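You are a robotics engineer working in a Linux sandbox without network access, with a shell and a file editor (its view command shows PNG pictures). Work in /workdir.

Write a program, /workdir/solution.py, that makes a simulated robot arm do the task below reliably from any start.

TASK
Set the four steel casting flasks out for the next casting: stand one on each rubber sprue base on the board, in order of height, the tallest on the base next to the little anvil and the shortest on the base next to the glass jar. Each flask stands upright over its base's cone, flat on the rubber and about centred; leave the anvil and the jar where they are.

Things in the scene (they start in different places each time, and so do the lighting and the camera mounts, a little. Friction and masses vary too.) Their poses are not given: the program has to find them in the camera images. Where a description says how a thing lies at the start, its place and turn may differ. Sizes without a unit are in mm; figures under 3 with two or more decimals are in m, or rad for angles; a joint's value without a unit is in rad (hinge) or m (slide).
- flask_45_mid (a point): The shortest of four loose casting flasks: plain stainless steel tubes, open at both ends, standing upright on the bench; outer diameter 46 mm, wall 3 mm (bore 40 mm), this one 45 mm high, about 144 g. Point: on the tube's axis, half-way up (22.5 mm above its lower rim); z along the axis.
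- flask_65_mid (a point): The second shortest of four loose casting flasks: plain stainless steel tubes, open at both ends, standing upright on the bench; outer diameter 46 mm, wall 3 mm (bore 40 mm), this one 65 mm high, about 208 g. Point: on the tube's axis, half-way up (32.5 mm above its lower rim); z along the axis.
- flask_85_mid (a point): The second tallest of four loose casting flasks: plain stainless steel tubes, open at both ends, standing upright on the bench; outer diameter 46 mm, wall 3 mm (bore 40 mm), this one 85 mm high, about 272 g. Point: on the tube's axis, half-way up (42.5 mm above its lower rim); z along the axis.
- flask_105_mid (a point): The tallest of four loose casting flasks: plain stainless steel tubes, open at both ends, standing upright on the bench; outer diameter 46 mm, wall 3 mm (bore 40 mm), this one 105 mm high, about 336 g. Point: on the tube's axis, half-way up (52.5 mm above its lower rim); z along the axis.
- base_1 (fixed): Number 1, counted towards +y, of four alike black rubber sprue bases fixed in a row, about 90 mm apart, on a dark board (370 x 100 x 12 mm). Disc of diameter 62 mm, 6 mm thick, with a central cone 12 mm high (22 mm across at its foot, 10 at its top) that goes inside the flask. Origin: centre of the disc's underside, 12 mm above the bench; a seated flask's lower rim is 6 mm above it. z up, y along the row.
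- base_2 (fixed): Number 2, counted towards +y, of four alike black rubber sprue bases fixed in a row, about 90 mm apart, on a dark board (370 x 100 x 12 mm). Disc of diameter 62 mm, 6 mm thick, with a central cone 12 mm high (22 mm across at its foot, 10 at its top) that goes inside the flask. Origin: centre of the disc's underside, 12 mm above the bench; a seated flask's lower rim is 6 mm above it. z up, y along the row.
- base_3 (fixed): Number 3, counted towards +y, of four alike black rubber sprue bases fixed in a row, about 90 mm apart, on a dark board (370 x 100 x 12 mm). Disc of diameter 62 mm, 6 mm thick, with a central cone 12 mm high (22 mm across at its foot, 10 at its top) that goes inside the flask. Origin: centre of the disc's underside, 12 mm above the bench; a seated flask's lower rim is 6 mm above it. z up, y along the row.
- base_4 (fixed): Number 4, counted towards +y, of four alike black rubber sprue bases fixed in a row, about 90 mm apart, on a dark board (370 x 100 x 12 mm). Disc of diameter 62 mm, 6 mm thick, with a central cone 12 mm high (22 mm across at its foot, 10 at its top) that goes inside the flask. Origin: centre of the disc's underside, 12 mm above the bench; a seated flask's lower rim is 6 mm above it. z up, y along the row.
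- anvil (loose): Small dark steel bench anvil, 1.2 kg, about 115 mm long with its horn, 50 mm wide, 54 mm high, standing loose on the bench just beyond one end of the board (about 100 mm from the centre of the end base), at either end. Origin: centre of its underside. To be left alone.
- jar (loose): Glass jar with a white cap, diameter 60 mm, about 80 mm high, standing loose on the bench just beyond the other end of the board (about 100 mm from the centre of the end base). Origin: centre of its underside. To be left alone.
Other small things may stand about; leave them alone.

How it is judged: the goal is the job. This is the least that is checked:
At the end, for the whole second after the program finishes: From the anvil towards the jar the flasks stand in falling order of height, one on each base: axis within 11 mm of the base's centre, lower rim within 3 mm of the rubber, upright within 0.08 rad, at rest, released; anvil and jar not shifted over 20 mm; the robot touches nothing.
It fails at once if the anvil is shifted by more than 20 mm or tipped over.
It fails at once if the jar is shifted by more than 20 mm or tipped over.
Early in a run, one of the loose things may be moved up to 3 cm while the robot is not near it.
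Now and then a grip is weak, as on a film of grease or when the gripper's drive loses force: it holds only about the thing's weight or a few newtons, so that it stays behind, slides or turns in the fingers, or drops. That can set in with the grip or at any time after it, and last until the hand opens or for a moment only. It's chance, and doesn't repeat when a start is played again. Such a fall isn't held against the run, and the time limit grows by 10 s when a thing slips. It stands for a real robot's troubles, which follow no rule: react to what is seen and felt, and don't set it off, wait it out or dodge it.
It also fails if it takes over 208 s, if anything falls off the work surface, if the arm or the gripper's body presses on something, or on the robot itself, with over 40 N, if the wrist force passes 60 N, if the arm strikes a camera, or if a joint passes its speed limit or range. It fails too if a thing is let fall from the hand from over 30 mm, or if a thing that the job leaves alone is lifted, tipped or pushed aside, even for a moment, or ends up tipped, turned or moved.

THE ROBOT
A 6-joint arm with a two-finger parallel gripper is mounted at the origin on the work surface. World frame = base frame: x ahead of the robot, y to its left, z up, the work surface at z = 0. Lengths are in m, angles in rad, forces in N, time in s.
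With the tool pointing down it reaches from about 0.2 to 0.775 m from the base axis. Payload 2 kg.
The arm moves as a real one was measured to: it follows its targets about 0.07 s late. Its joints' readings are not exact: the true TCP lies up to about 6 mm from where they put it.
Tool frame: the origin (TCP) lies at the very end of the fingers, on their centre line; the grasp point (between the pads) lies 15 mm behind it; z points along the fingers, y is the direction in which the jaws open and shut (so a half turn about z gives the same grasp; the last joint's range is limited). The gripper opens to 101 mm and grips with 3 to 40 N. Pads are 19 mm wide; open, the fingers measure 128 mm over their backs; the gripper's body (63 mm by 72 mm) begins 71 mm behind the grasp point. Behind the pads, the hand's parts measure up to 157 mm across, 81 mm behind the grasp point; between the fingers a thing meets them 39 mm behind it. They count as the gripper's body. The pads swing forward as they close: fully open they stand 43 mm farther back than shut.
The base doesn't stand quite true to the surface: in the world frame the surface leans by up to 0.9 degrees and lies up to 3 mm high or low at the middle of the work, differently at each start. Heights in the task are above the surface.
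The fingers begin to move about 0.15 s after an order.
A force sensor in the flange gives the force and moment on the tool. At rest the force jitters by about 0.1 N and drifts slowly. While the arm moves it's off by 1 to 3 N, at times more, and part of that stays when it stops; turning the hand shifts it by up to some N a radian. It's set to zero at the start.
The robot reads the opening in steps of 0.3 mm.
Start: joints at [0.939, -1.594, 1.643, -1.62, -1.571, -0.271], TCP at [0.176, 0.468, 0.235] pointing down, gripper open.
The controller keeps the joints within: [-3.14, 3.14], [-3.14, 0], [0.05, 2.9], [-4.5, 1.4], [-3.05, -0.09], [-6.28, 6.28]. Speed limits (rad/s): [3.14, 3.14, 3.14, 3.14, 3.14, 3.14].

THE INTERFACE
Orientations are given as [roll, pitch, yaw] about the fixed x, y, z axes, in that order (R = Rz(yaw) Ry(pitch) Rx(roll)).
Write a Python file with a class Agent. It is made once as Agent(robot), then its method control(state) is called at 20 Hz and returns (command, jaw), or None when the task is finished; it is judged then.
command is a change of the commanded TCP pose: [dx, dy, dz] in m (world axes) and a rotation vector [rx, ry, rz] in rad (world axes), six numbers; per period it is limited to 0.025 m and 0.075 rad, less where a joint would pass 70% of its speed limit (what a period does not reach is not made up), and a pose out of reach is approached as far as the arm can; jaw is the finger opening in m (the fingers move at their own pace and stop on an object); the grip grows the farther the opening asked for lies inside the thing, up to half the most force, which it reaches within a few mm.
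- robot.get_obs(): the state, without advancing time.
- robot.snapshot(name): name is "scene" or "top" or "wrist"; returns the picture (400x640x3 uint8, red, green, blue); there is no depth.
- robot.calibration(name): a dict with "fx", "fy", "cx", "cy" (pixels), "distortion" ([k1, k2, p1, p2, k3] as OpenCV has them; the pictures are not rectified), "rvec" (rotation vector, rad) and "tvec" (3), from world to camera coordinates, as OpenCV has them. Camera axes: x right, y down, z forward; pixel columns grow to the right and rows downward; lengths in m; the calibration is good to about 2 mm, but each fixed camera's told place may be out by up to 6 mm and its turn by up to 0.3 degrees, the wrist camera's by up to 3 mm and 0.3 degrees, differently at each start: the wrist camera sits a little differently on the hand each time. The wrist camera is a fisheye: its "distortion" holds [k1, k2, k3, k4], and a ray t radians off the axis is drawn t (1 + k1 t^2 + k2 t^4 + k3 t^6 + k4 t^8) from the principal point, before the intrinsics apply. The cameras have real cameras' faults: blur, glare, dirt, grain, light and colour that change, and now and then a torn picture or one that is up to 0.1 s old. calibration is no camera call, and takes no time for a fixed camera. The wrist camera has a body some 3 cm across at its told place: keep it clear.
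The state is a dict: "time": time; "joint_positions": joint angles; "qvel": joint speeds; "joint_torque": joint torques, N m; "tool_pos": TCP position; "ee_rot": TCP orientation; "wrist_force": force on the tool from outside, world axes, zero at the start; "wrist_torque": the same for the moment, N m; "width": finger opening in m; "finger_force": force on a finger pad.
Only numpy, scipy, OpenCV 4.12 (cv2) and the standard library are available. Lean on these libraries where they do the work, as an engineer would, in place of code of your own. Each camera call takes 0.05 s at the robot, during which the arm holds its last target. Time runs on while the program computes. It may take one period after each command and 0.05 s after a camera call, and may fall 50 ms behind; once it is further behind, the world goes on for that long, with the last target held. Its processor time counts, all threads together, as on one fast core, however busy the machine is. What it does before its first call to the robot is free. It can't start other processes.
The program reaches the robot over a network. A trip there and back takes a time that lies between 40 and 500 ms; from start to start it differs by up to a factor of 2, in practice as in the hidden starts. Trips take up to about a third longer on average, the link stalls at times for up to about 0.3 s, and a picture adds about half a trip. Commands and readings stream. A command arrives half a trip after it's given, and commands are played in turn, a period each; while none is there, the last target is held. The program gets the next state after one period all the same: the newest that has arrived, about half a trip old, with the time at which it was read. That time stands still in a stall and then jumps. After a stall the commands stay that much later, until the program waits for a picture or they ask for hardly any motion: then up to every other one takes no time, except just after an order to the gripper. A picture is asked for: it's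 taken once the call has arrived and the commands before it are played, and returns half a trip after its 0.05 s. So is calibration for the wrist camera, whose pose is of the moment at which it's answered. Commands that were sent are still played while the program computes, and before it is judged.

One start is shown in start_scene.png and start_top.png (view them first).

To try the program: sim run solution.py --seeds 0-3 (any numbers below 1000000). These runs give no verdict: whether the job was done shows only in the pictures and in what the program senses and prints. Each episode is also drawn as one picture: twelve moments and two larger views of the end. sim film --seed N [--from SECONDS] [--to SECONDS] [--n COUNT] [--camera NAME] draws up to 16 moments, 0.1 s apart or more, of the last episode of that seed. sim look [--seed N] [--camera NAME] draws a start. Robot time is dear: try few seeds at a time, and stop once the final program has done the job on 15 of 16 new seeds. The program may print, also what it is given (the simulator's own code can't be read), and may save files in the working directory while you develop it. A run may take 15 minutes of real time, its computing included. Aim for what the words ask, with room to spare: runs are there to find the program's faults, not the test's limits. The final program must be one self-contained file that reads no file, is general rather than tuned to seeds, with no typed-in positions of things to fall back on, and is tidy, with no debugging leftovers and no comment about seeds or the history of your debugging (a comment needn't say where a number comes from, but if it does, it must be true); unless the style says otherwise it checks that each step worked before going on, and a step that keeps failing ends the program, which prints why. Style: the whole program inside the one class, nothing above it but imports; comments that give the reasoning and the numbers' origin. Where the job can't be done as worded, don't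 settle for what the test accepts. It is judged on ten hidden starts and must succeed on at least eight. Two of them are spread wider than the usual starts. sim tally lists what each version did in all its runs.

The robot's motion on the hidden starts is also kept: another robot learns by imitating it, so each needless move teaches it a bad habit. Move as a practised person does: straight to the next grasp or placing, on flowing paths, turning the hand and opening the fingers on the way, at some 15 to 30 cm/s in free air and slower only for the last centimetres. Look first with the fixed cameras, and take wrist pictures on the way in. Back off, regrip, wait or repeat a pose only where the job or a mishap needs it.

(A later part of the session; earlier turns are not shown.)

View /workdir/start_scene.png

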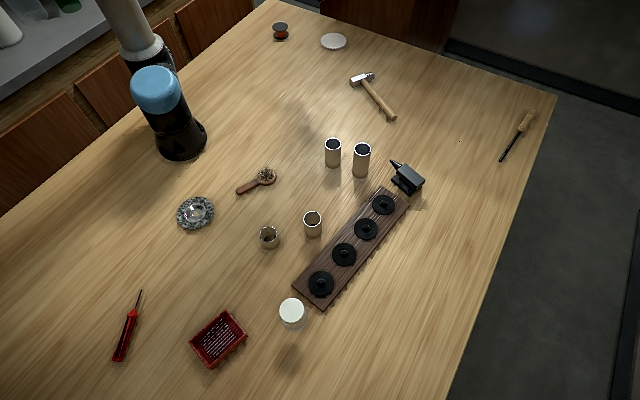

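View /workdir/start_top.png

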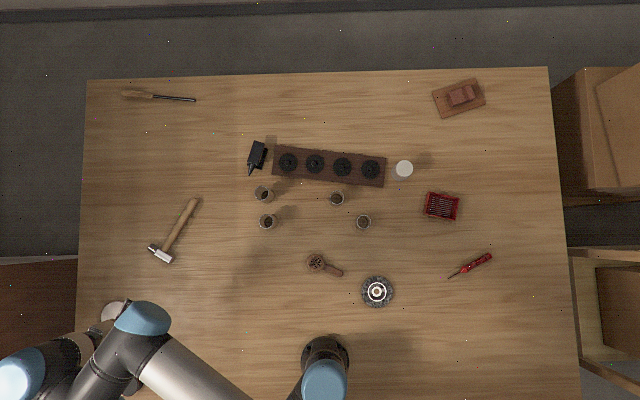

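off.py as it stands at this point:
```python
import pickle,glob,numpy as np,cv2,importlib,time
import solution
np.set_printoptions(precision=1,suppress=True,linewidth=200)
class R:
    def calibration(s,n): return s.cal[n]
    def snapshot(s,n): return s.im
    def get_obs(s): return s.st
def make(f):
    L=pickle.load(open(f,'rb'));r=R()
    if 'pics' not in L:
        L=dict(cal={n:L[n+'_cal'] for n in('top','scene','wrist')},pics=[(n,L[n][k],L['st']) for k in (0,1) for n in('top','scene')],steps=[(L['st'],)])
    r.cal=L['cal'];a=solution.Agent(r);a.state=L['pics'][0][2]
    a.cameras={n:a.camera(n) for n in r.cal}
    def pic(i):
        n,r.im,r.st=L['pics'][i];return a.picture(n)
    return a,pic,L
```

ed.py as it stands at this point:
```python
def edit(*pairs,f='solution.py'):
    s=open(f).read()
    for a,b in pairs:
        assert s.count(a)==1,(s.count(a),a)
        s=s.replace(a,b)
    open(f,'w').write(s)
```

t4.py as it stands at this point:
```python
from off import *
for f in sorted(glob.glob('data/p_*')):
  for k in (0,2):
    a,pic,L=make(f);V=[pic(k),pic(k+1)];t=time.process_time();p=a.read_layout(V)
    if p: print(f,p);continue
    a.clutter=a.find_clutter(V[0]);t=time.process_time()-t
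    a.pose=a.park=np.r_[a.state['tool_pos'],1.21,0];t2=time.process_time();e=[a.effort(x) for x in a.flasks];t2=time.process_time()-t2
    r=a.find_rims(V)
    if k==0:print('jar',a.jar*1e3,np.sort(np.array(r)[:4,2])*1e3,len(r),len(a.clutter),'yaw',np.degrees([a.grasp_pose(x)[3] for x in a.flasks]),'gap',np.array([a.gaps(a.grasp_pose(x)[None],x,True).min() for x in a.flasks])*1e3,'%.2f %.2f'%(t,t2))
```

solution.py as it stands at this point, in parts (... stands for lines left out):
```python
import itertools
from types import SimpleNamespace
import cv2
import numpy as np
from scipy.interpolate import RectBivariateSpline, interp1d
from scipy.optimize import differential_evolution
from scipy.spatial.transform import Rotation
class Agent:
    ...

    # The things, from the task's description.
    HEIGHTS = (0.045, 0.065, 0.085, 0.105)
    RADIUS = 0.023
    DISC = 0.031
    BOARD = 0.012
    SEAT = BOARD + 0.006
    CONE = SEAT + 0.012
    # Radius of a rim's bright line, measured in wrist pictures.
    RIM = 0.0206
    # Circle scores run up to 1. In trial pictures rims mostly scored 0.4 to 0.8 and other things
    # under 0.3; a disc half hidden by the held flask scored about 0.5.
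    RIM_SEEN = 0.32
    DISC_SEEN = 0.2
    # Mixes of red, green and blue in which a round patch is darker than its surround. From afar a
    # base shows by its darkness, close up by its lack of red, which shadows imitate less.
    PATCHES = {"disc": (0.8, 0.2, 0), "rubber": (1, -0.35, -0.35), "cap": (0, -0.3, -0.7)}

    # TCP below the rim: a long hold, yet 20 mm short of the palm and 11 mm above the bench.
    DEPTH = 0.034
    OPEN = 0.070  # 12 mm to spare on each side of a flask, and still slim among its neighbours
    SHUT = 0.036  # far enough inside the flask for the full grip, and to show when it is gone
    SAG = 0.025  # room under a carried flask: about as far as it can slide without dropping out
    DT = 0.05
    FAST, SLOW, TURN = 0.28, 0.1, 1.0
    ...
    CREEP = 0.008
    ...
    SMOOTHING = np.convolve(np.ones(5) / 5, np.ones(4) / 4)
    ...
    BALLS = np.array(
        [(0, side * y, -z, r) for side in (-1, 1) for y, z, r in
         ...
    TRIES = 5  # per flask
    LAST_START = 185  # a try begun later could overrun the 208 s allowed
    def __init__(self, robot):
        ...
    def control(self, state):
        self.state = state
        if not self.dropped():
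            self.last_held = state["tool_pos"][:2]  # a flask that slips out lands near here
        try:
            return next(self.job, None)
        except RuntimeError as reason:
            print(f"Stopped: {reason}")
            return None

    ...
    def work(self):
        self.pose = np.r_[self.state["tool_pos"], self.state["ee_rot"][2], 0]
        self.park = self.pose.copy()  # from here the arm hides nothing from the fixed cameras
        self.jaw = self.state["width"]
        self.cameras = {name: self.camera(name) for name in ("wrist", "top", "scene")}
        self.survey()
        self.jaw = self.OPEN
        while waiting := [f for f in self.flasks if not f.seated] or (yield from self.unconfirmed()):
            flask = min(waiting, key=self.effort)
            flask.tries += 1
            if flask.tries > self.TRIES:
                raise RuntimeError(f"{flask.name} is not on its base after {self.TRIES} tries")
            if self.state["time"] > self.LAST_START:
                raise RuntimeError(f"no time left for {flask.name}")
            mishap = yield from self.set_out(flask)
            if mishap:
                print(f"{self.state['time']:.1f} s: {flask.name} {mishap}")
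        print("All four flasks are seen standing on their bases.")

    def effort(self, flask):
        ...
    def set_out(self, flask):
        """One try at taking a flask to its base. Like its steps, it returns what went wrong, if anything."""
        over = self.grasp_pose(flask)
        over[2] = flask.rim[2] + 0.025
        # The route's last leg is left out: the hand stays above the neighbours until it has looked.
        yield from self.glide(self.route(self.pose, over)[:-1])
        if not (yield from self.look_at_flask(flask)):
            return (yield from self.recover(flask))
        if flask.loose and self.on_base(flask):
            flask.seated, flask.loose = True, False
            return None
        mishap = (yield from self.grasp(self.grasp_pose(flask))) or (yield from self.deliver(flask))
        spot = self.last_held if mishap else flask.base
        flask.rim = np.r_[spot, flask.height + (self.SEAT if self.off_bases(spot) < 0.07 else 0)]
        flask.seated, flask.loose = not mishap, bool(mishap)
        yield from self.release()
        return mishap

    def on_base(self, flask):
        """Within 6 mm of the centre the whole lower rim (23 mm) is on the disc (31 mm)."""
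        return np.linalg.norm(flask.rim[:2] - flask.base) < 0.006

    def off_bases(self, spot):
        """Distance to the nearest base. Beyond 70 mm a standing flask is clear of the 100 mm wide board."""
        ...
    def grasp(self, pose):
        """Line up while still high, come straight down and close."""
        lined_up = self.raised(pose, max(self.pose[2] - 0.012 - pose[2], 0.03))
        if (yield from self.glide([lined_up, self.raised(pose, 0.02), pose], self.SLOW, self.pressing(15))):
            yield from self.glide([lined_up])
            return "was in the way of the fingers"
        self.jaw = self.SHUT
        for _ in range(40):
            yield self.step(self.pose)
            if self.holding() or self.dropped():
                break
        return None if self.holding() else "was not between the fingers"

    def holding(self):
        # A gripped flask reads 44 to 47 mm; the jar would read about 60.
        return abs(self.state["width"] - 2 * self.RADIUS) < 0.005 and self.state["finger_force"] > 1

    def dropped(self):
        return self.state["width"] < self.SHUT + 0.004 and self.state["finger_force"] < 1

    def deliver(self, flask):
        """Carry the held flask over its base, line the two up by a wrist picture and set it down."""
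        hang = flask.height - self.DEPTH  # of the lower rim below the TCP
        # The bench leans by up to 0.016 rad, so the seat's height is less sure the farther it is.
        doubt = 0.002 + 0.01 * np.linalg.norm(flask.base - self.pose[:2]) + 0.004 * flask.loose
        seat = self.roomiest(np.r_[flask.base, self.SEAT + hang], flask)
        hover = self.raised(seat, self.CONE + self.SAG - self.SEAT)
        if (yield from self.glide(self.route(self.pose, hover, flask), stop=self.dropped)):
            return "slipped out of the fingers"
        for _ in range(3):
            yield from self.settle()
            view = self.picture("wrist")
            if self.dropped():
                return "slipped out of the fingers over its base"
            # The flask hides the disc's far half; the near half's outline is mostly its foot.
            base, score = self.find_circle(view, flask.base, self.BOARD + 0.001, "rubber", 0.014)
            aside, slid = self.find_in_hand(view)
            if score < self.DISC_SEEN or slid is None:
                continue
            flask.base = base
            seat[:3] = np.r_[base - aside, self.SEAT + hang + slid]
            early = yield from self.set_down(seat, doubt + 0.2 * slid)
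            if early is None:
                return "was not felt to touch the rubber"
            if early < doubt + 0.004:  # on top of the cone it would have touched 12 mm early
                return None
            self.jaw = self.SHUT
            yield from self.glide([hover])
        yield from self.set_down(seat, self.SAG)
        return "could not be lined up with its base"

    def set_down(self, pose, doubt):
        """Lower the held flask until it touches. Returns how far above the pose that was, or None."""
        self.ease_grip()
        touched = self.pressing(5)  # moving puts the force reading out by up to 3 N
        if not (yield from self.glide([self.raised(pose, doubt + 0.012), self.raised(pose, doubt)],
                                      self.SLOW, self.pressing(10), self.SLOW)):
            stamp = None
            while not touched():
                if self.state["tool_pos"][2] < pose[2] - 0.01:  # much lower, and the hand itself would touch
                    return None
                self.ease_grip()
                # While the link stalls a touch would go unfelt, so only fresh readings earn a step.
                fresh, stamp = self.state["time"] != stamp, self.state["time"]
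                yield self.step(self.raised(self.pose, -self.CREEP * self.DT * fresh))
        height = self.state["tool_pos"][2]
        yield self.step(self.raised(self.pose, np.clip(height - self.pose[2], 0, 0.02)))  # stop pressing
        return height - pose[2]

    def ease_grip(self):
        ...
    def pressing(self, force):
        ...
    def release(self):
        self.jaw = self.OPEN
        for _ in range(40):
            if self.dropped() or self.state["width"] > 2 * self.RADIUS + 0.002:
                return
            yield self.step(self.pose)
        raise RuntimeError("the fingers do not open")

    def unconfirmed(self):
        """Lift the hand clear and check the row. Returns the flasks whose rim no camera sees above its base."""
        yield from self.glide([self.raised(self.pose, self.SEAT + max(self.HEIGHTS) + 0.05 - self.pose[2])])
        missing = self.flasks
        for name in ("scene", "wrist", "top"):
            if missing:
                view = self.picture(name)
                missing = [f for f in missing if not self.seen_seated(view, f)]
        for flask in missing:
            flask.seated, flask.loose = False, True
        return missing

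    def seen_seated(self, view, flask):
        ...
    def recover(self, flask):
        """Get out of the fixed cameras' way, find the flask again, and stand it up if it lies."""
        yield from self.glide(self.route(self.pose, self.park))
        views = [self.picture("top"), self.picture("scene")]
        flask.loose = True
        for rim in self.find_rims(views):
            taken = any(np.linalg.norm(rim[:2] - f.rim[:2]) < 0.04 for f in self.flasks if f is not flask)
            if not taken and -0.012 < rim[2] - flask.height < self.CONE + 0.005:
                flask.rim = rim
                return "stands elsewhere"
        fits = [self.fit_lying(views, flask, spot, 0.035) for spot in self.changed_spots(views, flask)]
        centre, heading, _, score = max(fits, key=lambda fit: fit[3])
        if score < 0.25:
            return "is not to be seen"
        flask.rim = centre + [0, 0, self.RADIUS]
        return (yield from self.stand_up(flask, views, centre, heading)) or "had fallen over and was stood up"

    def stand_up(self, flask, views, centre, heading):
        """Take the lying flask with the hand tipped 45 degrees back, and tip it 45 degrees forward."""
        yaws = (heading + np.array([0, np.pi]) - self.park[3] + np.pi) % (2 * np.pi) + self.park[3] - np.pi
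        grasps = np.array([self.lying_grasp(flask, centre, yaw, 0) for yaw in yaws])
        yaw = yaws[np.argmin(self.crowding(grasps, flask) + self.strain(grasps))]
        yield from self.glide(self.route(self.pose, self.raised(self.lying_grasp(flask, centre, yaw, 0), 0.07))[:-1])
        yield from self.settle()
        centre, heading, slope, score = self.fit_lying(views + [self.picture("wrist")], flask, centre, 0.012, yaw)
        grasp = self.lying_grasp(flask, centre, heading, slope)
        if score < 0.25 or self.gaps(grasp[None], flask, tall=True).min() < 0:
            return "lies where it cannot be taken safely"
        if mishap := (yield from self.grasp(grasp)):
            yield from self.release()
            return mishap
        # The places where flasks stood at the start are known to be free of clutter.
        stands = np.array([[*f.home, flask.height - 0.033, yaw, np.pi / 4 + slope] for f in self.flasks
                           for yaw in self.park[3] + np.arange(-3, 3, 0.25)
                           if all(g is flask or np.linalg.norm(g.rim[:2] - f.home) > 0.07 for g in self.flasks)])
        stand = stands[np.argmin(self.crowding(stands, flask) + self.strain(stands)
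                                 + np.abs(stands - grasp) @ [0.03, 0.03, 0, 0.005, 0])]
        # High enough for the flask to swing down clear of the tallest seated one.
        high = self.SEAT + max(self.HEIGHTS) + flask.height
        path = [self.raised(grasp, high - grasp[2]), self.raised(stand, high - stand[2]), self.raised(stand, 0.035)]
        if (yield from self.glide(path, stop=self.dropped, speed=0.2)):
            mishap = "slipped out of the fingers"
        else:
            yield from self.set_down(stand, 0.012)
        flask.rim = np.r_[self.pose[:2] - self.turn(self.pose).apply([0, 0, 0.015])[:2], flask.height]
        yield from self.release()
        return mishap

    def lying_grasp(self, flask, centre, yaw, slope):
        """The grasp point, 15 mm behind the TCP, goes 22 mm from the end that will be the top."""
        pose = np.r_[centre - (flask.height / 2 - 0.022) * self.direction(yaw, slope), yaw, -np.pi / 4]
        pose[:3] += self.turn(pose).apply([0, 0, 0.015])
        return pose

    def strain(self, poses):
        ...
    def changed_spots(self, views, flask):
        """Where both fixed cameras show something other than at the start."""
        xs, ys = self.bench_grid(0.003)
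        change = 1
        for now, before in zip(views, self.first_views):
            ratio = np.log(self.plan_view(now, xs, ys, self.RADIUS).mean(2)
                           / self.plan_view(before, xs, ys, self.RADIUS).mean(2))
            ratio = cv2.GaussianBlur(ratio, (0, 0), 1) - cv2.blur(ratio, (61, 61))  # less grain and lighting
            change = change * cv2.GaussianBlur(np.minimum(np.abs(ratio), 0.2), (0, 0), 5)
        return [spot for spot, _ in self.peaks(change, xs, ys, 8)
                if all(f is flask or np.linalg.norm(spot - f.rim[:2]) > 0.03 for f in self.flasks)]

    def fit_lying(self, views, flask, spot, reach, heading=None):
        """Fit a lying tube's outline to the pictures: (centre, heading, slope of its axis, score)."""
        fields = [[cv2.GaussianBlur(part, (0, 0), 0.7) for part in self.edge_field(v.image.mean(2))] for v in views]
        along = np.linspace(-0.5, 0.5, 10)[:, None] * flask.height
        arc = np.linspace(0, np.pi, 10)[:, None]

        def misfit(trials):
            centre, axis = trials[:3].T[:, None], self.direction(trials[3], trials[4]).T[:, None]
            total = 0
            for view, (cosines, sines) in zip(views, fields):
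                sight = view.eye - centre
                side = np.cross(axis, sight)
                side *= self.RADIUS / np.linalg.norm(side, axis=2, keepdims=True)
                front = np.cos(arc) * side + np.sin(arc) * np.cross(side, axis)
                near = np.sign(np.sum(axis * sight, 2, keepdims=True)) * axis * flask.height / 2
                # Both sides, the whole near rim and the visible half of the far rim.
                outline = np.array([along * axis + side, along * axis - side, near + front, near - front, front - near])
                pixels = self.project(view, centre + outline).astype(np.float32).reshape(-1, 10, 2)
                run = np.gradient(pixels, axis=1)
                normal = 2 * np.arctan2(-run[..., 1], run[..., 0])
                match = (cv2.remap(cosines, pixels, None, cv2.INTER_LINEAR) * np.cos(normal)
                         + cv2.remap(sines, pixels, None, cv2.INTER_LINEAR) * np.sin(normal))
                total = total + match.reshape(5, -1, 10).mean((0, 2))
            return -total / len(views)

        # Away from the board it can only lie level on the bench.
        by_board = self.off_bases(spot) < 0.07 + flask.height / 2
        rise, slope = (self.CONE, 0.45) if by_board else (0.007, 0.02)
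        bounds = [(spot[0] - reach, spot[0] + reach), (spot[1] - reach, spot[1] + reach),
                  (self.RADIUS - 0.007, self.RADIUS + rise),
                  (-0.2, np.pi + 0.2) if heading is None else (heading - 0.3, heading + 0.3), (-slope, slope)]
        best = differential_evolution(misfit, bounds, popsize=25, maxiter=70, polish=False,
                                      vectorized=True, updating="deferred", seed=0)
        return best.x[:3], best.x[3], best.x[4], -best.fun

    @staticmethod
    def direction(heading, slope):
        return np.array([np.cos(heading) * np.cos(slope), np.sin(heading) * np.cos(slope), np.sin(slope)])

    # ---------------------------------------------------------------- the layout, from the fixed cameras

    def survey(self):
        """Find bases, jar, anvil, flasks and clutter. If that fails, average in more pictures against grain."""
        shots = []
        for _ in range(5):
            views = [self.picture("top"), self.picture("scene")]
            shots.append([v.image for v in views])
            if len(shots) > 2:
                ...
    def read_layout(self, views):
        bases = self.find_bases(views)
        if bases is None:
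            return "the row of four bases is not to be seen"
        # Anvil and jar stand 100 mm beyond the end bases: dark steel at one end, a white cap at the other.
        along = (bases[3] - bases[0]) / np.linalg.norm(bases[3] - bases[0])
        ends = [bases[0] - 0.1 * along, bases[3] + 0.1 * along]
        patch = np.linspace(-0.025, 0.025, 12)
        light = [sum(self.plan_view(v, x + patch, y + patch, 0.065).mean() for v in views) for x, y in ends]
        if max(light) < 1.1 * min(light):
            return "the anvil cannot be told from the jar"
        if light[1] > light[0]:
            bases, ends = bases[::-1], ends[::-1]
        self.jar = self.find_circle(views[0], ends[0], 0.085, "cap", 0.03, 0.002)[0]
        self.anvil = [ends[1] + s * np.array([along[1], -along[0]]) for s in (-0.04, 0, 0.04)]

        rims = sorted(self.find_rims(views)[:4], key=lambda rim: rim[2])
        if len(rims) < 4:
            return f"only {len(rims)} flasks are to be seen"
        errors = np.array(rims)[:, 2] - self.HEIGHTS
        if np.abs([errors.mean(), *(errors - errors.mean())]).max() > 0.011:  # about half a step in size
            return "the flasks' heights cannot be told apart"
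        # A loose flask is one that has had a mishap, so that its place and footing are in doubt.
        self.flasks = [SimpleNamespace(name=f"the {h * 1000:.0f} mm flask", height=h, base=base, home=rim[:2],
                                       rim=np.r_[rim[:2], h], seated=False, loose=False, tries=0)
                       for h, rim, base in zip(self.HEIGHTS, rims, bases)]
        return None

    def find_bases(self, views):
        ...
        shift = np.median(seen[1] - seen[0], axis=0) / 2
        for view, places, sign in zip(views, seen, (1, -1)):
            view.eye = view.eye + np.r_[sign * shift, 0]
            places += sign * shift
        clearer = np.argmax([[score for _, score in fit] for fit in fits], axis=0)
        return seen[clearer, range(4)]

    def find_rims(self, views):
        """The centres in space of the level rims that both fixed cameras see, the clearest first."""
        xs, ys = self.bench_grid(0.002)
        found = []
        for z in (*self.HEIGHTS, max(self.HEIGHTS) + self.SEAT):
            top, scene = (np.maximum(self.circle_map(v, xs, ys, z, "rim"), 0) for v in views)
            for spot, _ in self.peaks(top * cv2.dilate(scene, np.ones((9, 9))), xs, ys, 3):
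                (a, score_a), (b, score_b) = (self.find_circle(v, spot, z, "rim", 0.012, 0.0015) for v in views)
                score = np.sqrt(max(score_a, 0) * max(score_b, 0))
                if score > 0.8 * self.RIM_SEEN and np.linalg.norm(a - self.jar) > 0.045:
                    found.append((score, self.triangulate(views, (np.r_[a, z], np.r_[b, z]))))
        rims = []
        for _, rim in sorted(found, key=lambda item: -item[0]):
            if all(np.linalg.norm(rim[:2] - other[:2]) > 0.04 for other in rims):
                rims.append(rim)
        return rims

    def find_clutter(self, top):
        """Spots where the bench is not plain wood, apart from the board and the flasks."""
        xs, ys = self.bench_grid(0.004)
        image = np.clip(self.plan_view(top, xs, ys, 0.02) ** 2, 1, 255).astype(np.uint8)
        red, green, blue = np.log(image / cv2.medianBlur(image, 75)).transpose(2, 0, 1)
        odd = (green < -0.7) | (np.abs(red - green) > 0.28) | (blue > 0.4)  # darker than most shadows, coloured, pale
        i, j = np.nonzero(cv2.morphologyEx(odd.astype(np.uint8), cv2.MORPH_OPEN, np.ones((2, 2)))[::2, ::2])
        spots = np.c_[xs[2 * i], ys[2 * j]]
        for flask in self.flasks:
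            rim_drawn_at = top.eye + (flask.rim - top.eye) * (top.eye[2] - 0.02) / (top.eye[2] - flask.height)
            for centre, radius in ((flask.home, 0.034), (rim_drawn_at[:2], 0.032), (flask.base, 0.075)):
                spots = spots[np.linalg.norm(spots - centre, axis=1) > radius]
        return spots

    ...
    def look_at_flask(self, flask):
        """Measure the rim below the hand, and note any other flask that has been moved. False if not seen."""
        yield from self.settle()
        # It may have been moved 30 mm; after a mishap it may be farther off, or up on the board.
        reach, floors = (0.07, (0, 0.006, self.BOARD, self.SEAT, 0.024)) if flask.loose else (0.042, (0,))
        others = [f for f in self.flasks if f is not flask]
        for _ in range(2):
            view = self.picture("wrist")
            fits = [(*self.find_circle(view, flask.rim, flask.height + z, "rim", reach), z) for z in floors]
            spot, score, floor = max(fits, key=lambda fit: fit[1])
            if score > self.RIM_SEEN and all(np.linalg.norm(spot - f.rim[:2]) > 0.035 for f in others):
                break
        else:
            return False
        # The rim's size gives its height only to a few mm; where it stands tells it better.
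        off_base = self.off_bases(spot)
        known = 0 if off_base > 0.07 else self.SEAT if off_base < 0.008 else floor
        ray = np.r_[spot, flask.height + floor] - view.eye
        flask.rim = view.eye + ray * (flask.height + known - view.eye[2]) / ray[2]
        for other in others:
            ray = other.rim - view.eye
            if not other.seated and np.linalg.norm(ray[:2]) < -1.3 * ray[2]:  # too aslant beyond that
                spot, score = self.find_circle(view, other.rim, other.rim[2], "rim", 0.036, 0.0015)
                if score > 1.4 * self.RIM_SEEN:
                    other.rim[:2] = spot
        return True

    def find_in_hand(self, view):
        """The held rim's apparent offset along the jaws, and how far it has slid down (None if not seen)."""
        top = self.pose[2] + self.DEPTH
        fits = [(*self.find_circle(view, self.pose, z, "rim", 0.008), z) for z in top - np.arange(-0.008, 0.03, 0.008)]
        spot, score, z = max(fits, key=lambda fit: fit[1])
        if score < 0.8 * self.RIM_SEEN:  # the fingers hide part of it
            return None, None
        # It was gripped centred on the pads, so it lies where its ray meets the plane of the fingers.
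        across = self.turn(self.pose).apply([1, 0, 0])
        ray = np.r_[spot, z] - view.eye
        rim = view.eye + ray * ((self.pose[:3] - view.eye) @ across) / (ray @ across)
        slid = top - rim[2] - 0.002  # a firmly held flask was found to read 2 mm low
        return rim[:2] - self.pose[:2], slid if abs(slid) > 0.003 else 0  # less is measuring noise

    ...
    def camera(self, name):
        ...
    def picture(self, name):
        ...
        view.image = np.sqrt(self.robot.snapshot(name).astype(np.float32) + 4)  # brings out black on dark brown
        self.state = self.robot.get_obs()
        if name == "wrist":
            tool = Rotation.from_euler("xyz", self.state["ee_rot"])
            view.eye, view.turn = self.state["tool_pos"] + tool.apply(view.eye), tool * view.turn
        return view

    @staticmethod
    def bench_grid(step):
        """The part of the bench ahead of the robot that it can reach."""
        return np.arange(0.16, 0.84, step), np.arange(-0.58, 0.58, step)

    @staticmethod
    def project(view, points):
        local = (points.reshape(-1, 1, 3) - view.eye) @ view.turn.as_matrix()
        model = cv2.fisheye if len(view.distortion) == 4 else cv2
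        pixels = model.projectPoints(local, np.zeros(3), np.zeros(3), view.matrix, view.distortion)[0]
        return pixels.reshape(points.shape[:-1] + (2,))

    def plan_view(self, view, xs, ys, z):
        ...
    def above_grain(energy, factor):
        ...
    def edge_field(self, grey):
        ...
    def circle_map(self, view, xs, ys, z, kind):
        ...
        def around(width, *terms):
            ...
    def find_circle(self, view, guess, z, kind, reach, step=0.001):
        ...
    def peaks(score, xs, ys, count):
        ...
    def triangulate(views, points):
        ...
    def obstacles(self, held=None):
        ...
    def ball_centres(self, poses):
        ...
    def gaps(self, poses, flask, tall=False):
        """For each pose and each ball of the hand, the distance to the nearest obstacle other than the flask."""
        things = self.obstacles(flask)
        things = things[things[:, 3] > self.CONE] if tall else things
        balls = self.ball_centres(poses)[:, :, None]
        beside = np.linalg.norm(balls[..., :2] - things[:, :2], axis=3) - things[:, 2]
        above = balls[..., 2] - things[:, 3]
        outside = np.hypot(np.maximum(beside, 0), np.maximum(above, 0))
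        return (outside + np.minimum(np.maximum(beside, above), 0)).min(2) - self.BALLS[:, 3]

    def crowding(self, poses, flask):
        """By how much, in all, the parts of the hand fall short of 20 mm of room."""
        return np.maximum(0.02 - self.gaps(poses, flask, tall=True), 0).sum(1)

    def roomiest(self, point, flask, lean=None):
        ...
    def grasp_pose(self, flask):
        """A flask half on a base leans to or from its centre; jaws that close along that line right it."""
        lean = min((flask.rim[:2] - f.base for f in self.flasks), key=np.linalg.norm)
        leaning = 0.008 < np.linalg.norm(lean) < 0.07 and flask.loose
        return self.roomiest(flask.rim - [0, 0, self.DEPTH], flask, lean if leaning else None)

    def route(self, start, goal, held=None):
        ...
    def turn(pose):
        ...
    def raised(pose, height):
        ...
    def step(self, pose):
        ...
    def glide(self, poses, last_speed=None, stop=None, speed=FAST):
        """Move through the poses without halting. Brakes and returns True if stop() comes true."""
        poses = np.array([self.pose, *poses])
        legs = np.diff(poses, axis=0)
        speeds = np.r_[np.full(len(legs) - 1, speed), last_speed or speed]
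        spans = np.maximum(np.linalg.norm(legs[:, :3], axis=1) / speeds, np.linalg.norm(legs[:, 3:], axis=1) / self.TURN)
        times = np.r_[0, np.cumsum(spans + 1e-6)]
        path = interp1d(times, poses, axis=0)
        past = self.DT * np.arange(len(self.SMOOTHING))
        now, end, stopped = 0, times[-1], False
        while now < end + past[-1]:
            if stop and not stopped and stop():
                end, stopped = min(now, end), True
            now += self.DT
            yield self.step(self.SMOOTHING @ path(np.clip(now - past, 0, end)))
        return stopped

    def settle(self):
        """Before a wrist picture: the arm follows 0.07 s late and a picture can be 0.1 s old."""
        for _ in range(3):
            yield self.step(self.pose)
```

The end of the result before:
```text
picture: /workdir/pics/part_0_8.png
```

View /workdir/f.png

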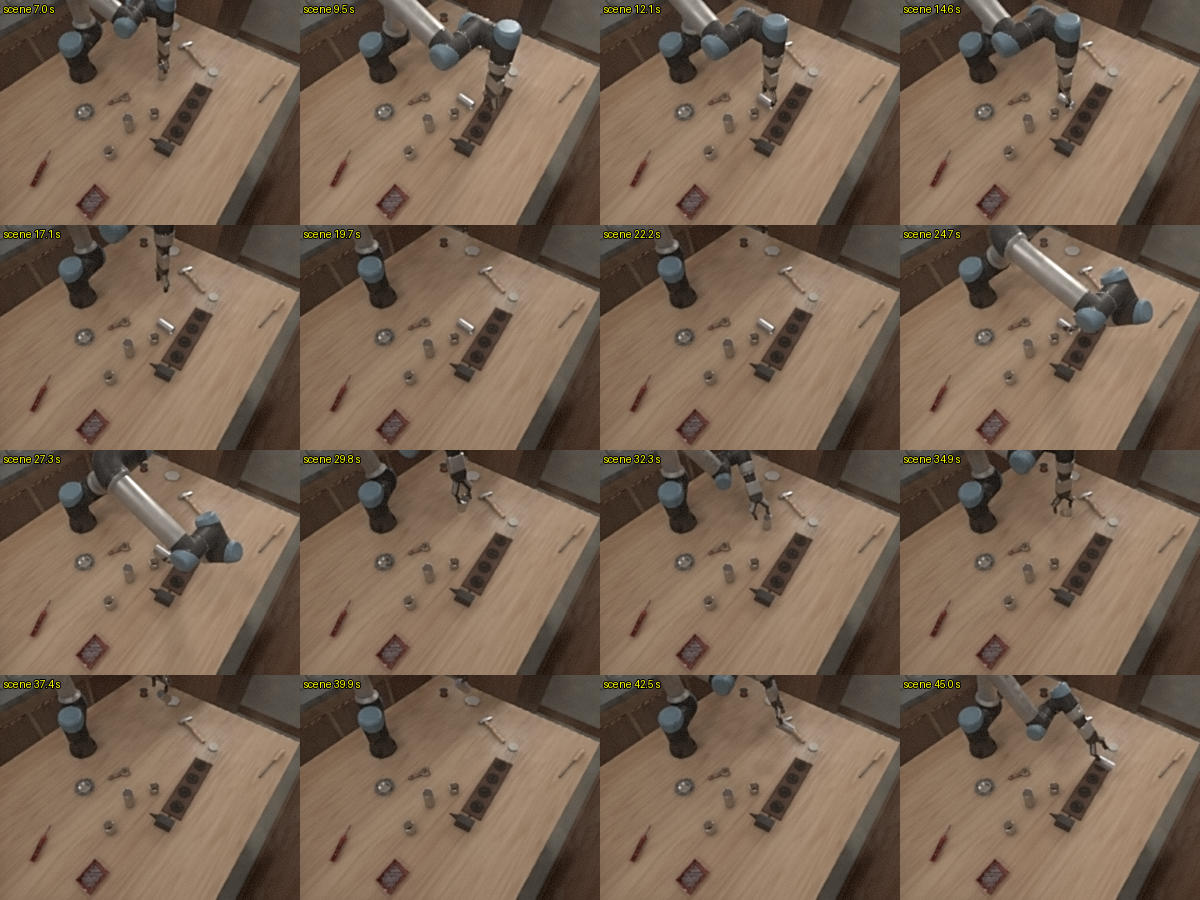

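```bash
cd /workdir; cat > t7.py <<'E'
from off import *
def fk(q):
    d=[.1625,0,0,.1333,.0997,.0996];a=[0,-.425,-.3922,0,0,0];al=[np.pi/2,0,0,np.pi/2,-np.pi/2,0];T=np.diag([-1,-1,1,1.]);O=[]
    for i in range(6):
        c,s,ca,sa=np.cos(q[i]),np.sin(q[i]),np.cos(al[i]),np.sin(al[i]);T=T@np.array([[c,-s*ca,s*sa,a[i]*c],[s,c*ca,-c*sa,a[i]*s],[0,sa,ca,d[i]],[0,0,0,1]]);O.append(T[:3,3])
    return np.array(O)
print(fk([0.939,-1.594,1.643,-1.62,-1.571,-0.271])*1e3)
for f,idx in [('217935999',[(8,.105),(12,.105),(13,.105),(14,.105)]),('217958080',[(4,.105),(5,.105),(6,.105),(11,.105),(15,.085),(16,.085),(17,.085),(18,.085)]),('217948457',[(2,.065),(4,.065),(6,.085),(8,.085)])]:
    a,pic,L=make('data/r_%s.pkl'%f)
    for i,h in idx:
        v=pic(i);print(f,i,'%.1f'%a.state['time'],[round(a.find_circle(v,a.state['tool_pos'],h+z,'rim',.07)[1],2) for z in (0,.006,.012,.018,.024)])
for f in ['217958080','218021669']:
    L=pickle.load(open('data/r_%s.pkl'%f,'rb'));q=np.array([s[0]['joint_positions'] for s in L['steps']]);print(q.min(0),q.max(0),np.abs([s[0]['qvel'] for s in L['steps']]).max(0))
E
python3 t7.py
```

```text
[[  0.    0.  162.5]
 [ -5.8  -8.  587.4]
 [225.5 308.2 568.2]
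 [118.  386.9 568.2]
 [176.8 467.3 568.2]
 [176.9 467.3 468.6]]
217935999 8 26.4 [0.85, 0.82, 0.49, 0.26, 0.24]
217935999 12 35.0 [0.45, 0.66, 0.78, 0.76, 0.56]
217935999 13 39.9 [0.49, 0.7, 0.74, 0.61, 0.4]
217935999 14 44.2 [0.46, 0.69, 0.77, 0.65, 0.45]
217958080 4 11.6 [0.38, 0.24, 0.18, 0.24, 0.21]
217958080 5 15.3 [0.39, 0.2, 0.2, 0.23, 0.2]
217958080 6 20.0 [0.31, 0.18, 0.2, 0.23, 0.27]
217958080 11 44.0 [0.79, 0.66, 0.33, 0.28, 0.25]
217958080 15 59.3 [0.27, 0.38, 0.37, 0.23, 0.21]
217958080 16 63.8 [0.28, 0.38, 0.4, 0.28, 0.22]
217958080 17 68.2 [0.33, 0.43, 0.41, 0.25, 0.22]
217958080 18 72.8 [0.33, 0.36, 0.3, 0.2, 0.22]
217948457 2 6.0 [0.64, 0.69, 0.48, 0.18, 0.21]
217948457 4 11.2 [0.73, 0.72, 0.49, 0.19, 0.18]
217948457 6 20.7 [0.67, 0.69, 0.49, 0.21, 0.25]
217948457 8 26.4 [0.7, 0.69, 0.46, 0.22, 0.27]
[-1.1 -2.3  1.3 -2.1 -2.1 -4.4] [ 0.9 -1.1  2.3 -1.  -1.2  1.5] [1.7 1.  0.9 0.8 0.8 2. ]
[-0.8 -2.   1.3 -2.3 -2.3 -1.7] [ 0.9 -1.   2.3 -1.3 -1.   1.9] [0.7 0.6 0.9 0.6 1.  1. ]
```

```bash
cd /workdir; sim film --seed 8 --from 25.5 --to 36 --n 16 --camera wrist | tee o.txt; cp $(grep -o '/workdir/pics.*png' o.txt) f.png
```

View /workdir/f.png

```text
picture: /workdir/pics/part_1_8.png
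```

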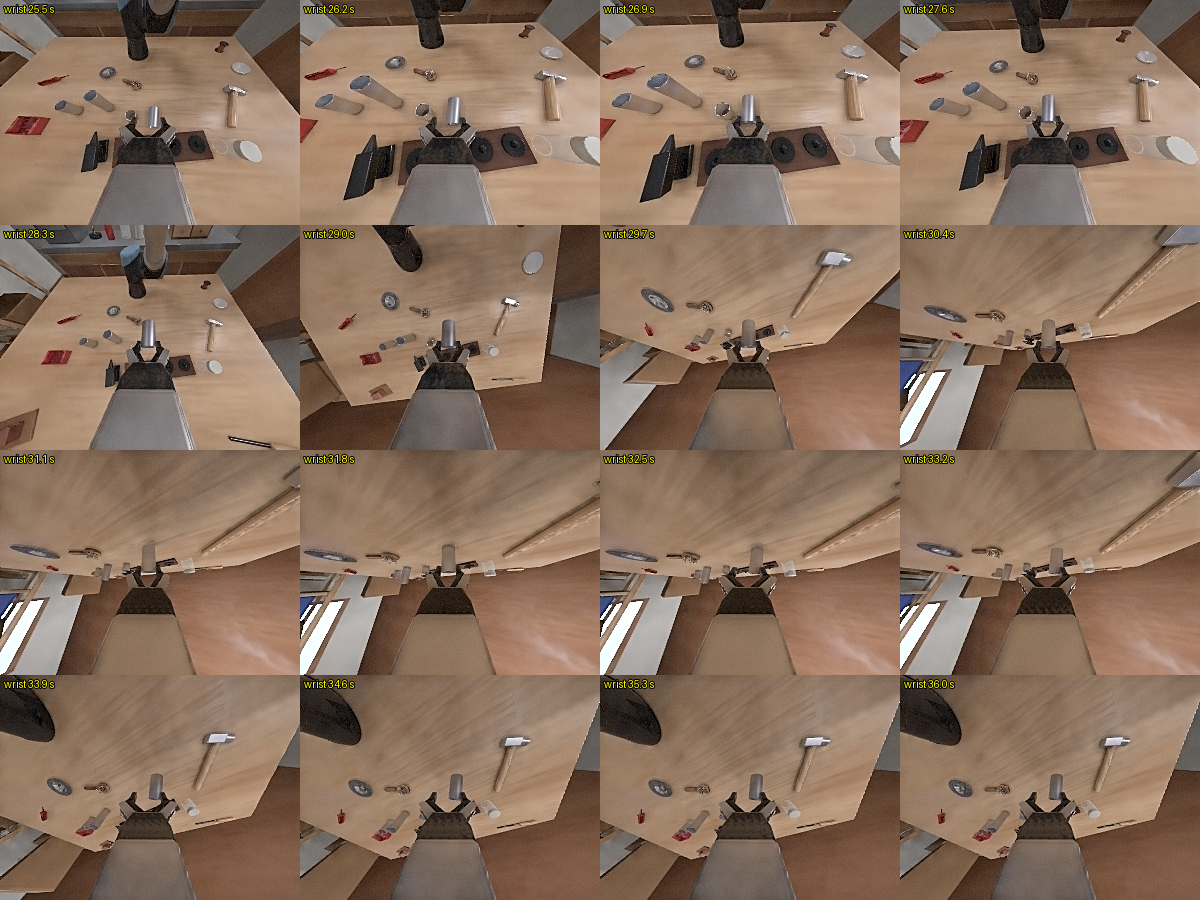

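```bash
cd /workdir; python3 - <<'E'
from ed import edit
s=open('solution.py').read()
def between(a,b): return s[s.index(a):s.index(b)]
edit(
('''        if not self.dropped():
            self.last_held''','''        if self.holding():
            self.last_held'''),
(between('        if not (yield from self.look_at_flask(flask)):','    def on_base'),
'''        if not (yield from self.look_at_flask(flask)):
            return (yield from self.recover(flask))
        if flask.tries > 1 and self.on_base(flask):
            flask.seated = True
            return None
        self.last_held = flask.rim[:2]
        mishap = (yield from self.grasp(self.grasp_pose(flask))) or (yield from self.deliver(flask))
        spot = self.last_held if mishap else flask.base
        flask.rim = np.r_[spot, flask.height + (self.SEAT if self.off_bases(spot) < 0.07 else 0)]
        flask.seated, flask.astray = not mishap, bool(mishap)
        yield from self.release()
        return mishap

'''),
('''        for _ in range(40):
            yield self.step(self.pose)
            if self.holding() or self.dropped():
                break
        return None if self.holding() else "was not between the fingers"
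''','''        for _ in range(50):
            before = self.state
            yield self.step(self.pose)
            halted = self.state["time"] > before["time"] and before["width"] - self.state["width"] < 0.001
            if halted and self.holding():
                return None
            if self.dropped():
                break
        return "was not between the fingers"
'''),
('''< 0.005 and self.state["finger_force"] > 1''','''< 0.005 and self.state["finger_force"] > 0.3'''),
('''< self.SHUT + 0.004 and self.state["finger_force"] < 1''','''< self.SHUT + 0.004 and self.state["finger_force"] < 0.3'''),
('+ 0.004 * flask.loose','+ 0.003 * (flask.tries > 1)'),
(between('''        for _ in range(3):
            yield from self.settle()''','    def set_down'),
'''        for last_try in (False, True):
            view = yield from self.close_look()
            if self.dropped():
                return "slipped out of the fingers"
            # The flask hides the disc's far half; the near half's outline is mostly its foot. If dirt
            # on the lens hides that too, the correction found at the last base is the best guess.
            base, score = self.find_circle(view, flask.surveyed, self.BOARD + 0.001, "rubber", 0.014)
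            if score > self.DISC_SEEN:
                self.correction = base - flask.surveyed
            flask.base = flask.surveyed + self.correction
            aside, slid, unsure = self.find_in_hand(view)
            seat[:3] = np.r_[flask.base - aside, self.SEAT + hang + slid]
            early = yield from self.set_down(seat, doubt + unsure)
            if early is None:
                return "was not felt to touch the rubber"
            if early < min(doubt + 0.004, 0.009):  # on top of the cone it would touch 12 mm early
                return None
            if not last_try:
                self.jaw = self.SHUT
                yield from self.glide([self.raised(hover, slid)])
        return "touched down too high"

'''),
('''        if not (yield from self.glide([self.raised(pose, doubt + 0.012), self.raised(pose, doubt)],
                                      self.SLOW, self.pressing(10), self.SLOW)):''',
'''        path = [self.raised(pose, min(doubt + above, self.pose[2] - pose[2])) for above in (0.012, 0)]
        if not (yield from self.glide(path, stop=self.pressing(10), speed=self.SLOW)):'''),
('flask.seated, flask.loose = False, True','flask.seated = False'),
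(between('        flask.loose = True\n','    def stand_up'),
'''        flask.astray = False
        changes = self.changed_spots(views, flask)
        for rim in self.find_rims(views, self.RIM_SEEN):
            taken = any(np.linalg.norm(rim[:2] - f.rim[:2]) < 0.04 for f in self.flasks if f is not flask)
            likely = any(np.linalg.norm(rim[:2] - spot) < 0.06 for spot in [flask.home, *changes])
            if likely and not taken and -0.012 < rim[2] - flask.height < self.CONE + 0.005:
                flask.rim = rim
                return "stands elsewhere"
        flask.astray = True
        # The board's and the tools' edges also fit a tube, but they did so at the start as well.
        fits = [self.fit_lying(views, flask, spot) for spot in changes]
        gains = [self.outline_match(views, flask)(fit) - self.outline_match(self.first_views, flask)(fit) for fit in fits]
        if max(gains, default=0) < self.TUBE_SEEN:
            return "is not to be seen"
        lying = fits[np.argmax(gains)]
        flask.rim = lying[:3] + [0, 0, self.RADIUS]
        return (yield from self.stand_up(flask, lying)) or "had fallen over and was stood up"

'''),
(between('    def stand_up','        if mishap := (yield'),
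'''    def stand_up(self, flask, lying):
        """Take the lying flask with the hand tipped 45 degrees back, and tip it 45 degrees forward."""
        # Either end may become the top: take the one that leaves the hand more room.
        ways = np.array([lying, lying * [1, 1, 1, 1, -1] + [0, 0, 0, np.pi, 0]])
        ways[:, 3] = (ways[:, 3] - self.park[3] + np.pi) % (2 * np.pi) + self.park[3] - np.pi
        grasps = np.array([self.lying_grasp(flask, way) for way in ways])
        best = np.argmin(self.crowding(grasps, flask) + self.strain(grasps))
        yield from self.glide(self.route(self.pose, self.raised(grasps[best], 0.07))[:-1])
        close = [(yield from self.close_look())]
        # It may have rolled on a little. One picture cannot tell its height and slope, so these stay.
        leeway = np.array([0.025, 0.025, 0, 0.25, 0])
        lying = self.best_outline(close, flask, np.c_[ways[best] - leeway, ways[best] + leeway])
        grasp = self.lying_grasp(flask, lying)
        if self.outline_match(close, flask)(lying) < self.TUBE_SEEN:
            return "does not lie where it seemed to"
        if self.gaps(grasp[None], flask, 0.05).min() < 0:
            return "lies too close to something to be taken"
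'''),
(between('        # The places where flasks stood','        stand = stands['),
'''        # It can stand where it lay or where a flask stood at the start, if nothing else is there now.
        things = self.obstacles(flask)
        places = [lying[:2]] + [f.home for f in self.flasks]
        room = [min((np.linalg.norm(things[:, :2] - p, axis=1) - things[:, 2]).min(), 0.045) for p in places]
        stands = np.array([[*place, max(flask.height / 2, flask.height - 0.025) - 0.011, yaw, np.pi / 4 + lying[4]]
                           for place, free in zip(places, room) if free == max(room)
                           for yaw in self.park[3] + np.arange(-3, 3, 0.25)])
'''),
(between('    def lying_grasp','        pose[:3] += self.turn'),
'''    def lying_grasp(self, flask, lying):
        """The grasp point (15 mm behind the TCP, so 11 mm above it) goes 25 mm from the end that will be the top."""
        pose = np.r_[lying[:3] - max(flask.height / 2 - 0.025, 0) * self.direction(*lying[3:]), lying[3], -np.pi / 4]
'''),
('''            ratio = np.log(self.plan_view(now, xs, ys, self.RADIUS).mean(2)
                           / self.plan_view(before, xs, ys, self.RADIUS).mean(2))
''','''            ratio = np.log(self.plan_view(now, xs, ys, self.RADIUS) / self.plan_view(before, xs, ys, self.RADIUS))
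'''),
('np.minimum(np.abs(ratio), 0.2)','np.minimum(np.abs(ratio).max(2), 0.2)'),
(between('    def fit_lying','        fields = [['),
'''    def fit_lying(self, views, flask, spot):
        """The best lying tube near a spot, as [x, y, z of its centre, heading, slope of its axis]."""
        # Away from the board it can only lie level on the bench.
        rise, slope = (self.CONE, 0.45) if self.off_bases(spot) < 0.07 + flask.height / 2 else (0.003, 0)
        return self.best_outline(views, flask, [*np.c_[spot - 0.035, spot + 0.035], (0.02, self.RADIUS + rise),
                                                (-0.2, np.pi + 0.2), (-slope, slope)])

    def best_outline(self, views, flask, bounds):
        match = self.outline_match(views, flask)
        return differential_evolution(lambda trials: -match(trials), bounds, popsize=30, maxiter=60, polish=False,
                                      vectorized=True, updating="deferred", rng=np.random.default_rng(0)).x

    def outline_match(self, views, flask):
        """A function that scores lying tubes (one per column) by how their outlines follow the pictures' edges."""
'''),
('''        def misfit(trials):
''','''        def score(trials):
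            trials = trials.reshape(5, -1)
'''),
(between('            return -total / len(views)','    @staticmethod\n    def direction'),'''            return total / len(views)

        return score

'''),
('    DISC_SEEN = 0.2\n','''    DISC_SEEN = 0.2
    RIM_SURE = 0.52  # for a wide search from the wrist, where a disc far below scored up to 0.43 as a rim
    TUBE_SEEN = 0.15  # outline of a lying flask
'''),
('sorted(self.find_rims(views)[:4]','sorted(self.find_rims(views, 0.8 * self.RIM_SEEN)[:4]'),
('def find_rims(self, views):','def find_rims(self, views, least):'),
('''                if score > 0.8 * self.RIM_SEEN and np.linalg.norm(a - self.jar) > 0.045:''','''                if score > least and not (self.is_cap(views[0], a, z) or self.is_cap(views[1], b, z)):'''),
('''    def find_clutter(self''','''    def is_cap(self, view, spot, z):
        """The edge of the jar's cap can pass for a rim that lies on the same ray from the camera."""
        return np.linalg.norm(self.along_ray(view, np.r_[spot, z], self.CAP)[:2] - self.jar) < 0.033

    def find_clutter(self'''),
('ends[0], 0.085, "cap"','ends[0], self.CAP, "cap"'),
('    CONE = SEAT + 0.012\n','    CONE = SEAT + 0.012\n    CAP = 0.08\n'),
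('top.eye + (flask.rim - top.eye) * (top.eye[2] - 0.02) / (top.eye[2] - flask.height)','self.along_ray(top, flask.rim, 0.02)'),
('''    @staticmethod
    def triangulate''','''    @staticmethod
    def along_ray(view, point, z):
        """Where the camera's ray through a point meets the level plane at z."""
        return view.eye + (point - view.eye) * (z - view.eye[2]) / (point[2] - view.eye[2])

    @staticmethod
    def triangulate'''),
(between('        # A loose flask is one','                       for h, rim, base in zip'),
'''        # A flask is astray from a mishap until it is seen again: its place is only a guess.
        self.flasks = [SimpleNamespace(name=f"the {h * 1000:.0f} mm flask", height=h, surveyed=base, base=base,
                                       home=rim[:2], rim=np.r_[rim[:2], h], seated=False, astray=False, tries=0)
'''),
(between('''        yield from self.settle()
        # It may have been moved''','''        else:
            return False'''),
'''        # It may have been moved 30 mm; after a mishap it may be farther off, or up on the board.
        reach, least = (0.07, self.RIM_SURE) if flask.astray else (0.042, self.RIM_SEEN)
        floors = np.arange(0, self.CONE, 0.006) if flask.tries > 1 else [0]
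        others = [f for f in self.flasks if f is not flask]
        for _ in range(2):
            view = yield from self.close_look()
            fits = [(*self.find_circle(view, flask.rim, flask.height + z, "rim", reach), z) for z in floors]
            spot, score, floor = max(fits, key=lambda fit: fit[1])
            taken = any(np.linalg.norm(spot - f.rim[:2]) < 0.035 for f in others)
            if score > least and not taken and not self.is_cap(view, spot, flask.height + floor):
                break
'''),
('''        ray = np.r_[spot, flask.height + floor] - view.eye
        flask.rim = view.eye + ray * (flask.height + known - view.eye[2]) / ray[2]
''','''        flask.rim = self.along_ray(view, np.r_[spot, flask.height + floor], flask.height + known)
        flask.astray = False
'''),
('if score > 1.4 * self.RIM_SEEN:','if score > self.RIM_SURE and not self.is_cap(view, spot, other.rim[2]):'),
('''offset along the jaws, and how far it has slid down (None if not seen).''','''offset along the jaws, how far it has slid down, and the doubt in that.'''),
('            return None, None\n','            return np.zeros(2), 0, self.SAG\n'),
('slid if abs(slid) > 0.003 else 0  # less is measuring noise','slid, 0.2 * abs(slid)'),
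('''read 2 mm low
''','''read 2 mm low
        slid = slid if abs(slid) > 0.003 else 0  # less is measuring noise
'''),
('< 0.07 and flask.loose','< 0.07 and flask.tries > 1'),
(between('    def gaps(','        balls = self.ball_centres(poses)[:, :, None]'),'''    def gaps(self, poses, flask, taller_than):
        """For each pose and each ball of the hand, the distance to the nearest tall thing other than the flask."""
        things = self.obstacles(flask)
        things = things[things[:, 3] > taller_than]
'''),
('flask, tall=True), 0)','flask, self.CONE), 0)'),
('''        self.survey()
''','''        self.correction = np.zeros(2)  # from the fixed cameras' place of a base to the wrist camera's
        self.survey()
'''),
('''        spans = np.maximum(np.linalg.norm(legs[:, :3], axis=1) / speeds, np.linalg.norm(legs[:, 3:], axis=1) / self.TURN)
''','''        turning = np.hypot(legs[:, 3], 1.5 * legs[:, 4])  # tipping swings the whole wrist about, so it goes slower
        spans = np.maximum(np.linalg.norm(legs[:, :3], axis=1) / speeds, turning / self.TURN)
'''),
(s[s.index('    def settle(self):'):],'''    def close_look(self):
        """A wrist picture from the commanded pose, with the arm at rest."""
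        for _ in range(3):
            for _ in range(3):  # the arm follows 0.07 s late and a picture can be 0.1 s old
                yield self.step(self.pose)
            view = self.picture("wrist")
            actual = Rotation.from_euler("xyz", self.state["ee_rot"])
            miss = np.r_[self.pose[:3] - self.state["tool_pos"], (self.turn(self.pose) * actual.inv()).as_rotvec()]
            periods = int(max(np.linalg.norm(miss[:3]) / 0.003, np.linalg.norm(miss[3:]) / 0.02))
            if periods == 0:
                return view
            if np.abs(self.state["qvel"]).max() < 0.02:  # what a speed or reach limit cut off is not made up
                for _ in range(periods):
                    yield miss / periods, self.jaw
        raise RuntimeError("the arm does not get to where it is sent")
'''),
)
edit(('''    def fit_lying(s,*a):
        r=super().fit_lying(*a); print('   lying',np.round(np.r_[r],3)); return r''','''    def best_outline(s,v,f,b):
        r=super().best_outline(v,f,b); g=s.outline_match(v,f)(r); g0=s.outline_match(s.first_views,f)(r)
        if g-g0>.08 or len(v)==1: print('   lying',len(v),np.round(np.r_[r,g,g0],3))
        return r'''),
("None if r[1] is None else np.round(np.r_[r]*1e3,1)","np.round(np.r_[r]*1e3,1)"),("in (0.014,0.042)","in (0.014,0.042,0.07)"),("if out is None:","if out is None:"),f='harness.txt')
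E
sed -i 's/0<=s._at<5: return out\[0\],0.049/0<=s._at<3: return out[0],0.048/' drop.txt
sed -i 's/a.find_rims(V)/a.find_rims(V,.256)/; s/x,True)/x,.03)/' t4.py; python3 t4.py | cut -c1-60 | grep -vc jar
cat > t8.py <<'E'
from off import *
np.set_printoptions(precision=3)
for f,k in [('217935999',3),('217958080',3),('218021669',3)]:
    a,pic,L=make('data/r_%s.pkl'%f);V=[pic(0),pic(1)];a.read_layout(V);a.first_views=a.cameras['top'],a.cameras['scene']=V
    i=[j for j,p in enumerate(L['pics']) if p[0]=='top'][1];W=[pic(i),pic(i+1)];fl=a.flasks[k];print(f);best=[]
    for sp in a.changed_spots(W,fl):
        r=a.fit_lying(W,fl,sp);g=a.outline_match(W,fl)(r),a.outline_match(V,fl)(r);print(r,*g);best.append((float((g[0]-g[1])[0]),r))
    r=max(best,key=lambda b:b[0])[1];c=[pic(i+2)];lee=np.array([.025,.025,0,.25,0])
    for d in (0,.08,-.08):
        r2=a.best_outline(c,fl,np.c_[r-lee,r+lee]+np.array([d,0,0,0,0])[:,None]);print('wrist',d,r2,a.outline_match(c,fl)(r2))
E
python3 t8.py
```

```text
1
217935999
[ 0.473 -0.02   0.025  0.979  0.   ] [0.339] [-0.005]
[ 0.673 -0.044  0.021  0.007  0.015] [0.294] [0.248]
[ 0.669  0.027  0.04   1.617 -0.33 ] [0.373] [0.095]
[ 0.664 -0.137  0.024  3.12   0.041] [0.289] [0.254]
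[0.552 0.267 0.024 3.064 0.   ] [0.11] [0.111]
[ 0.555 -0.101  0.02  -0.154  0.195] [0.202] [0.145]
wrist 0 [ 0.483 -0.022  0.025  1.002  0.   ] [0.371]
wrist 0.08 [ 0.534 -0.002  0.025  0.797  0.   ] [0.175]
wrist -0.08 [ 0.408 -0.045  0.025  1.035  0.   ] [0.262]
217958080
[0.358 0.304 0.02  1.672 0.   ] [0.119] [0.09]
[ 0.335 -0.164  0.026  1.603  0.   ] [0.411] [0.013]
[ 0.311 -0.189  0.02   1.987  0.   ] [0.161] [0.019]
[ 0.617 -0.131  0.023  0.125  0.156] [0.323] [0.332]
[ 0.609 -0.199  0.046  3.099  0.293] [0.283] [0.257]
[ 0.605 -0.021  0.02   0.267  0.079] [0.27] [0.265]
[0.294 0.    0.021 0.801 0.   ] [0.199] [0.192]
wrist 0 [ 0.333 -0.166  0.026  1.606  0.   ] [0.466]
wrist 0.08 [ 0.403 -0.156  0.026  1.792  0.   ] [0.221]
wrist -0.08 [ 0.242 -0.155  0.026  1.353  0.   ] [0.315]
218021669
[ 0.488 -0.023  0.025  1.55   0.   ] [0.406] [0.056]
[0.503 0.072 0.02  0.149 0.   ] [0.171] [0.179]
[ 0.565 -0.481  0.02   1.656  0.   ] [0.3] [0.301]
[0.168 0.065 0.026 1.919 0.   ] [0.105] [0.114]
[ 0.632 -0.202  0.02   3.016 -0.1  ] [0.325] [0.32]
[ 0.643 -0.095  0.038 -0.092  0.163] [0.274] [0.273]
[0.206 0.559 0.02  1.279 0.   ] [0.157] [0.104]
wrist 0 [ 0.486 -0.027  0.025  1.591  0.   ] [0.423]
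wrist 0.08 [ 0.568 -0.033  0.025  1.467  0.   ] [0.304]
wrist -0.08 [ 0.424 -0.004  0.025  1.544  0.   ] [0.278]
```

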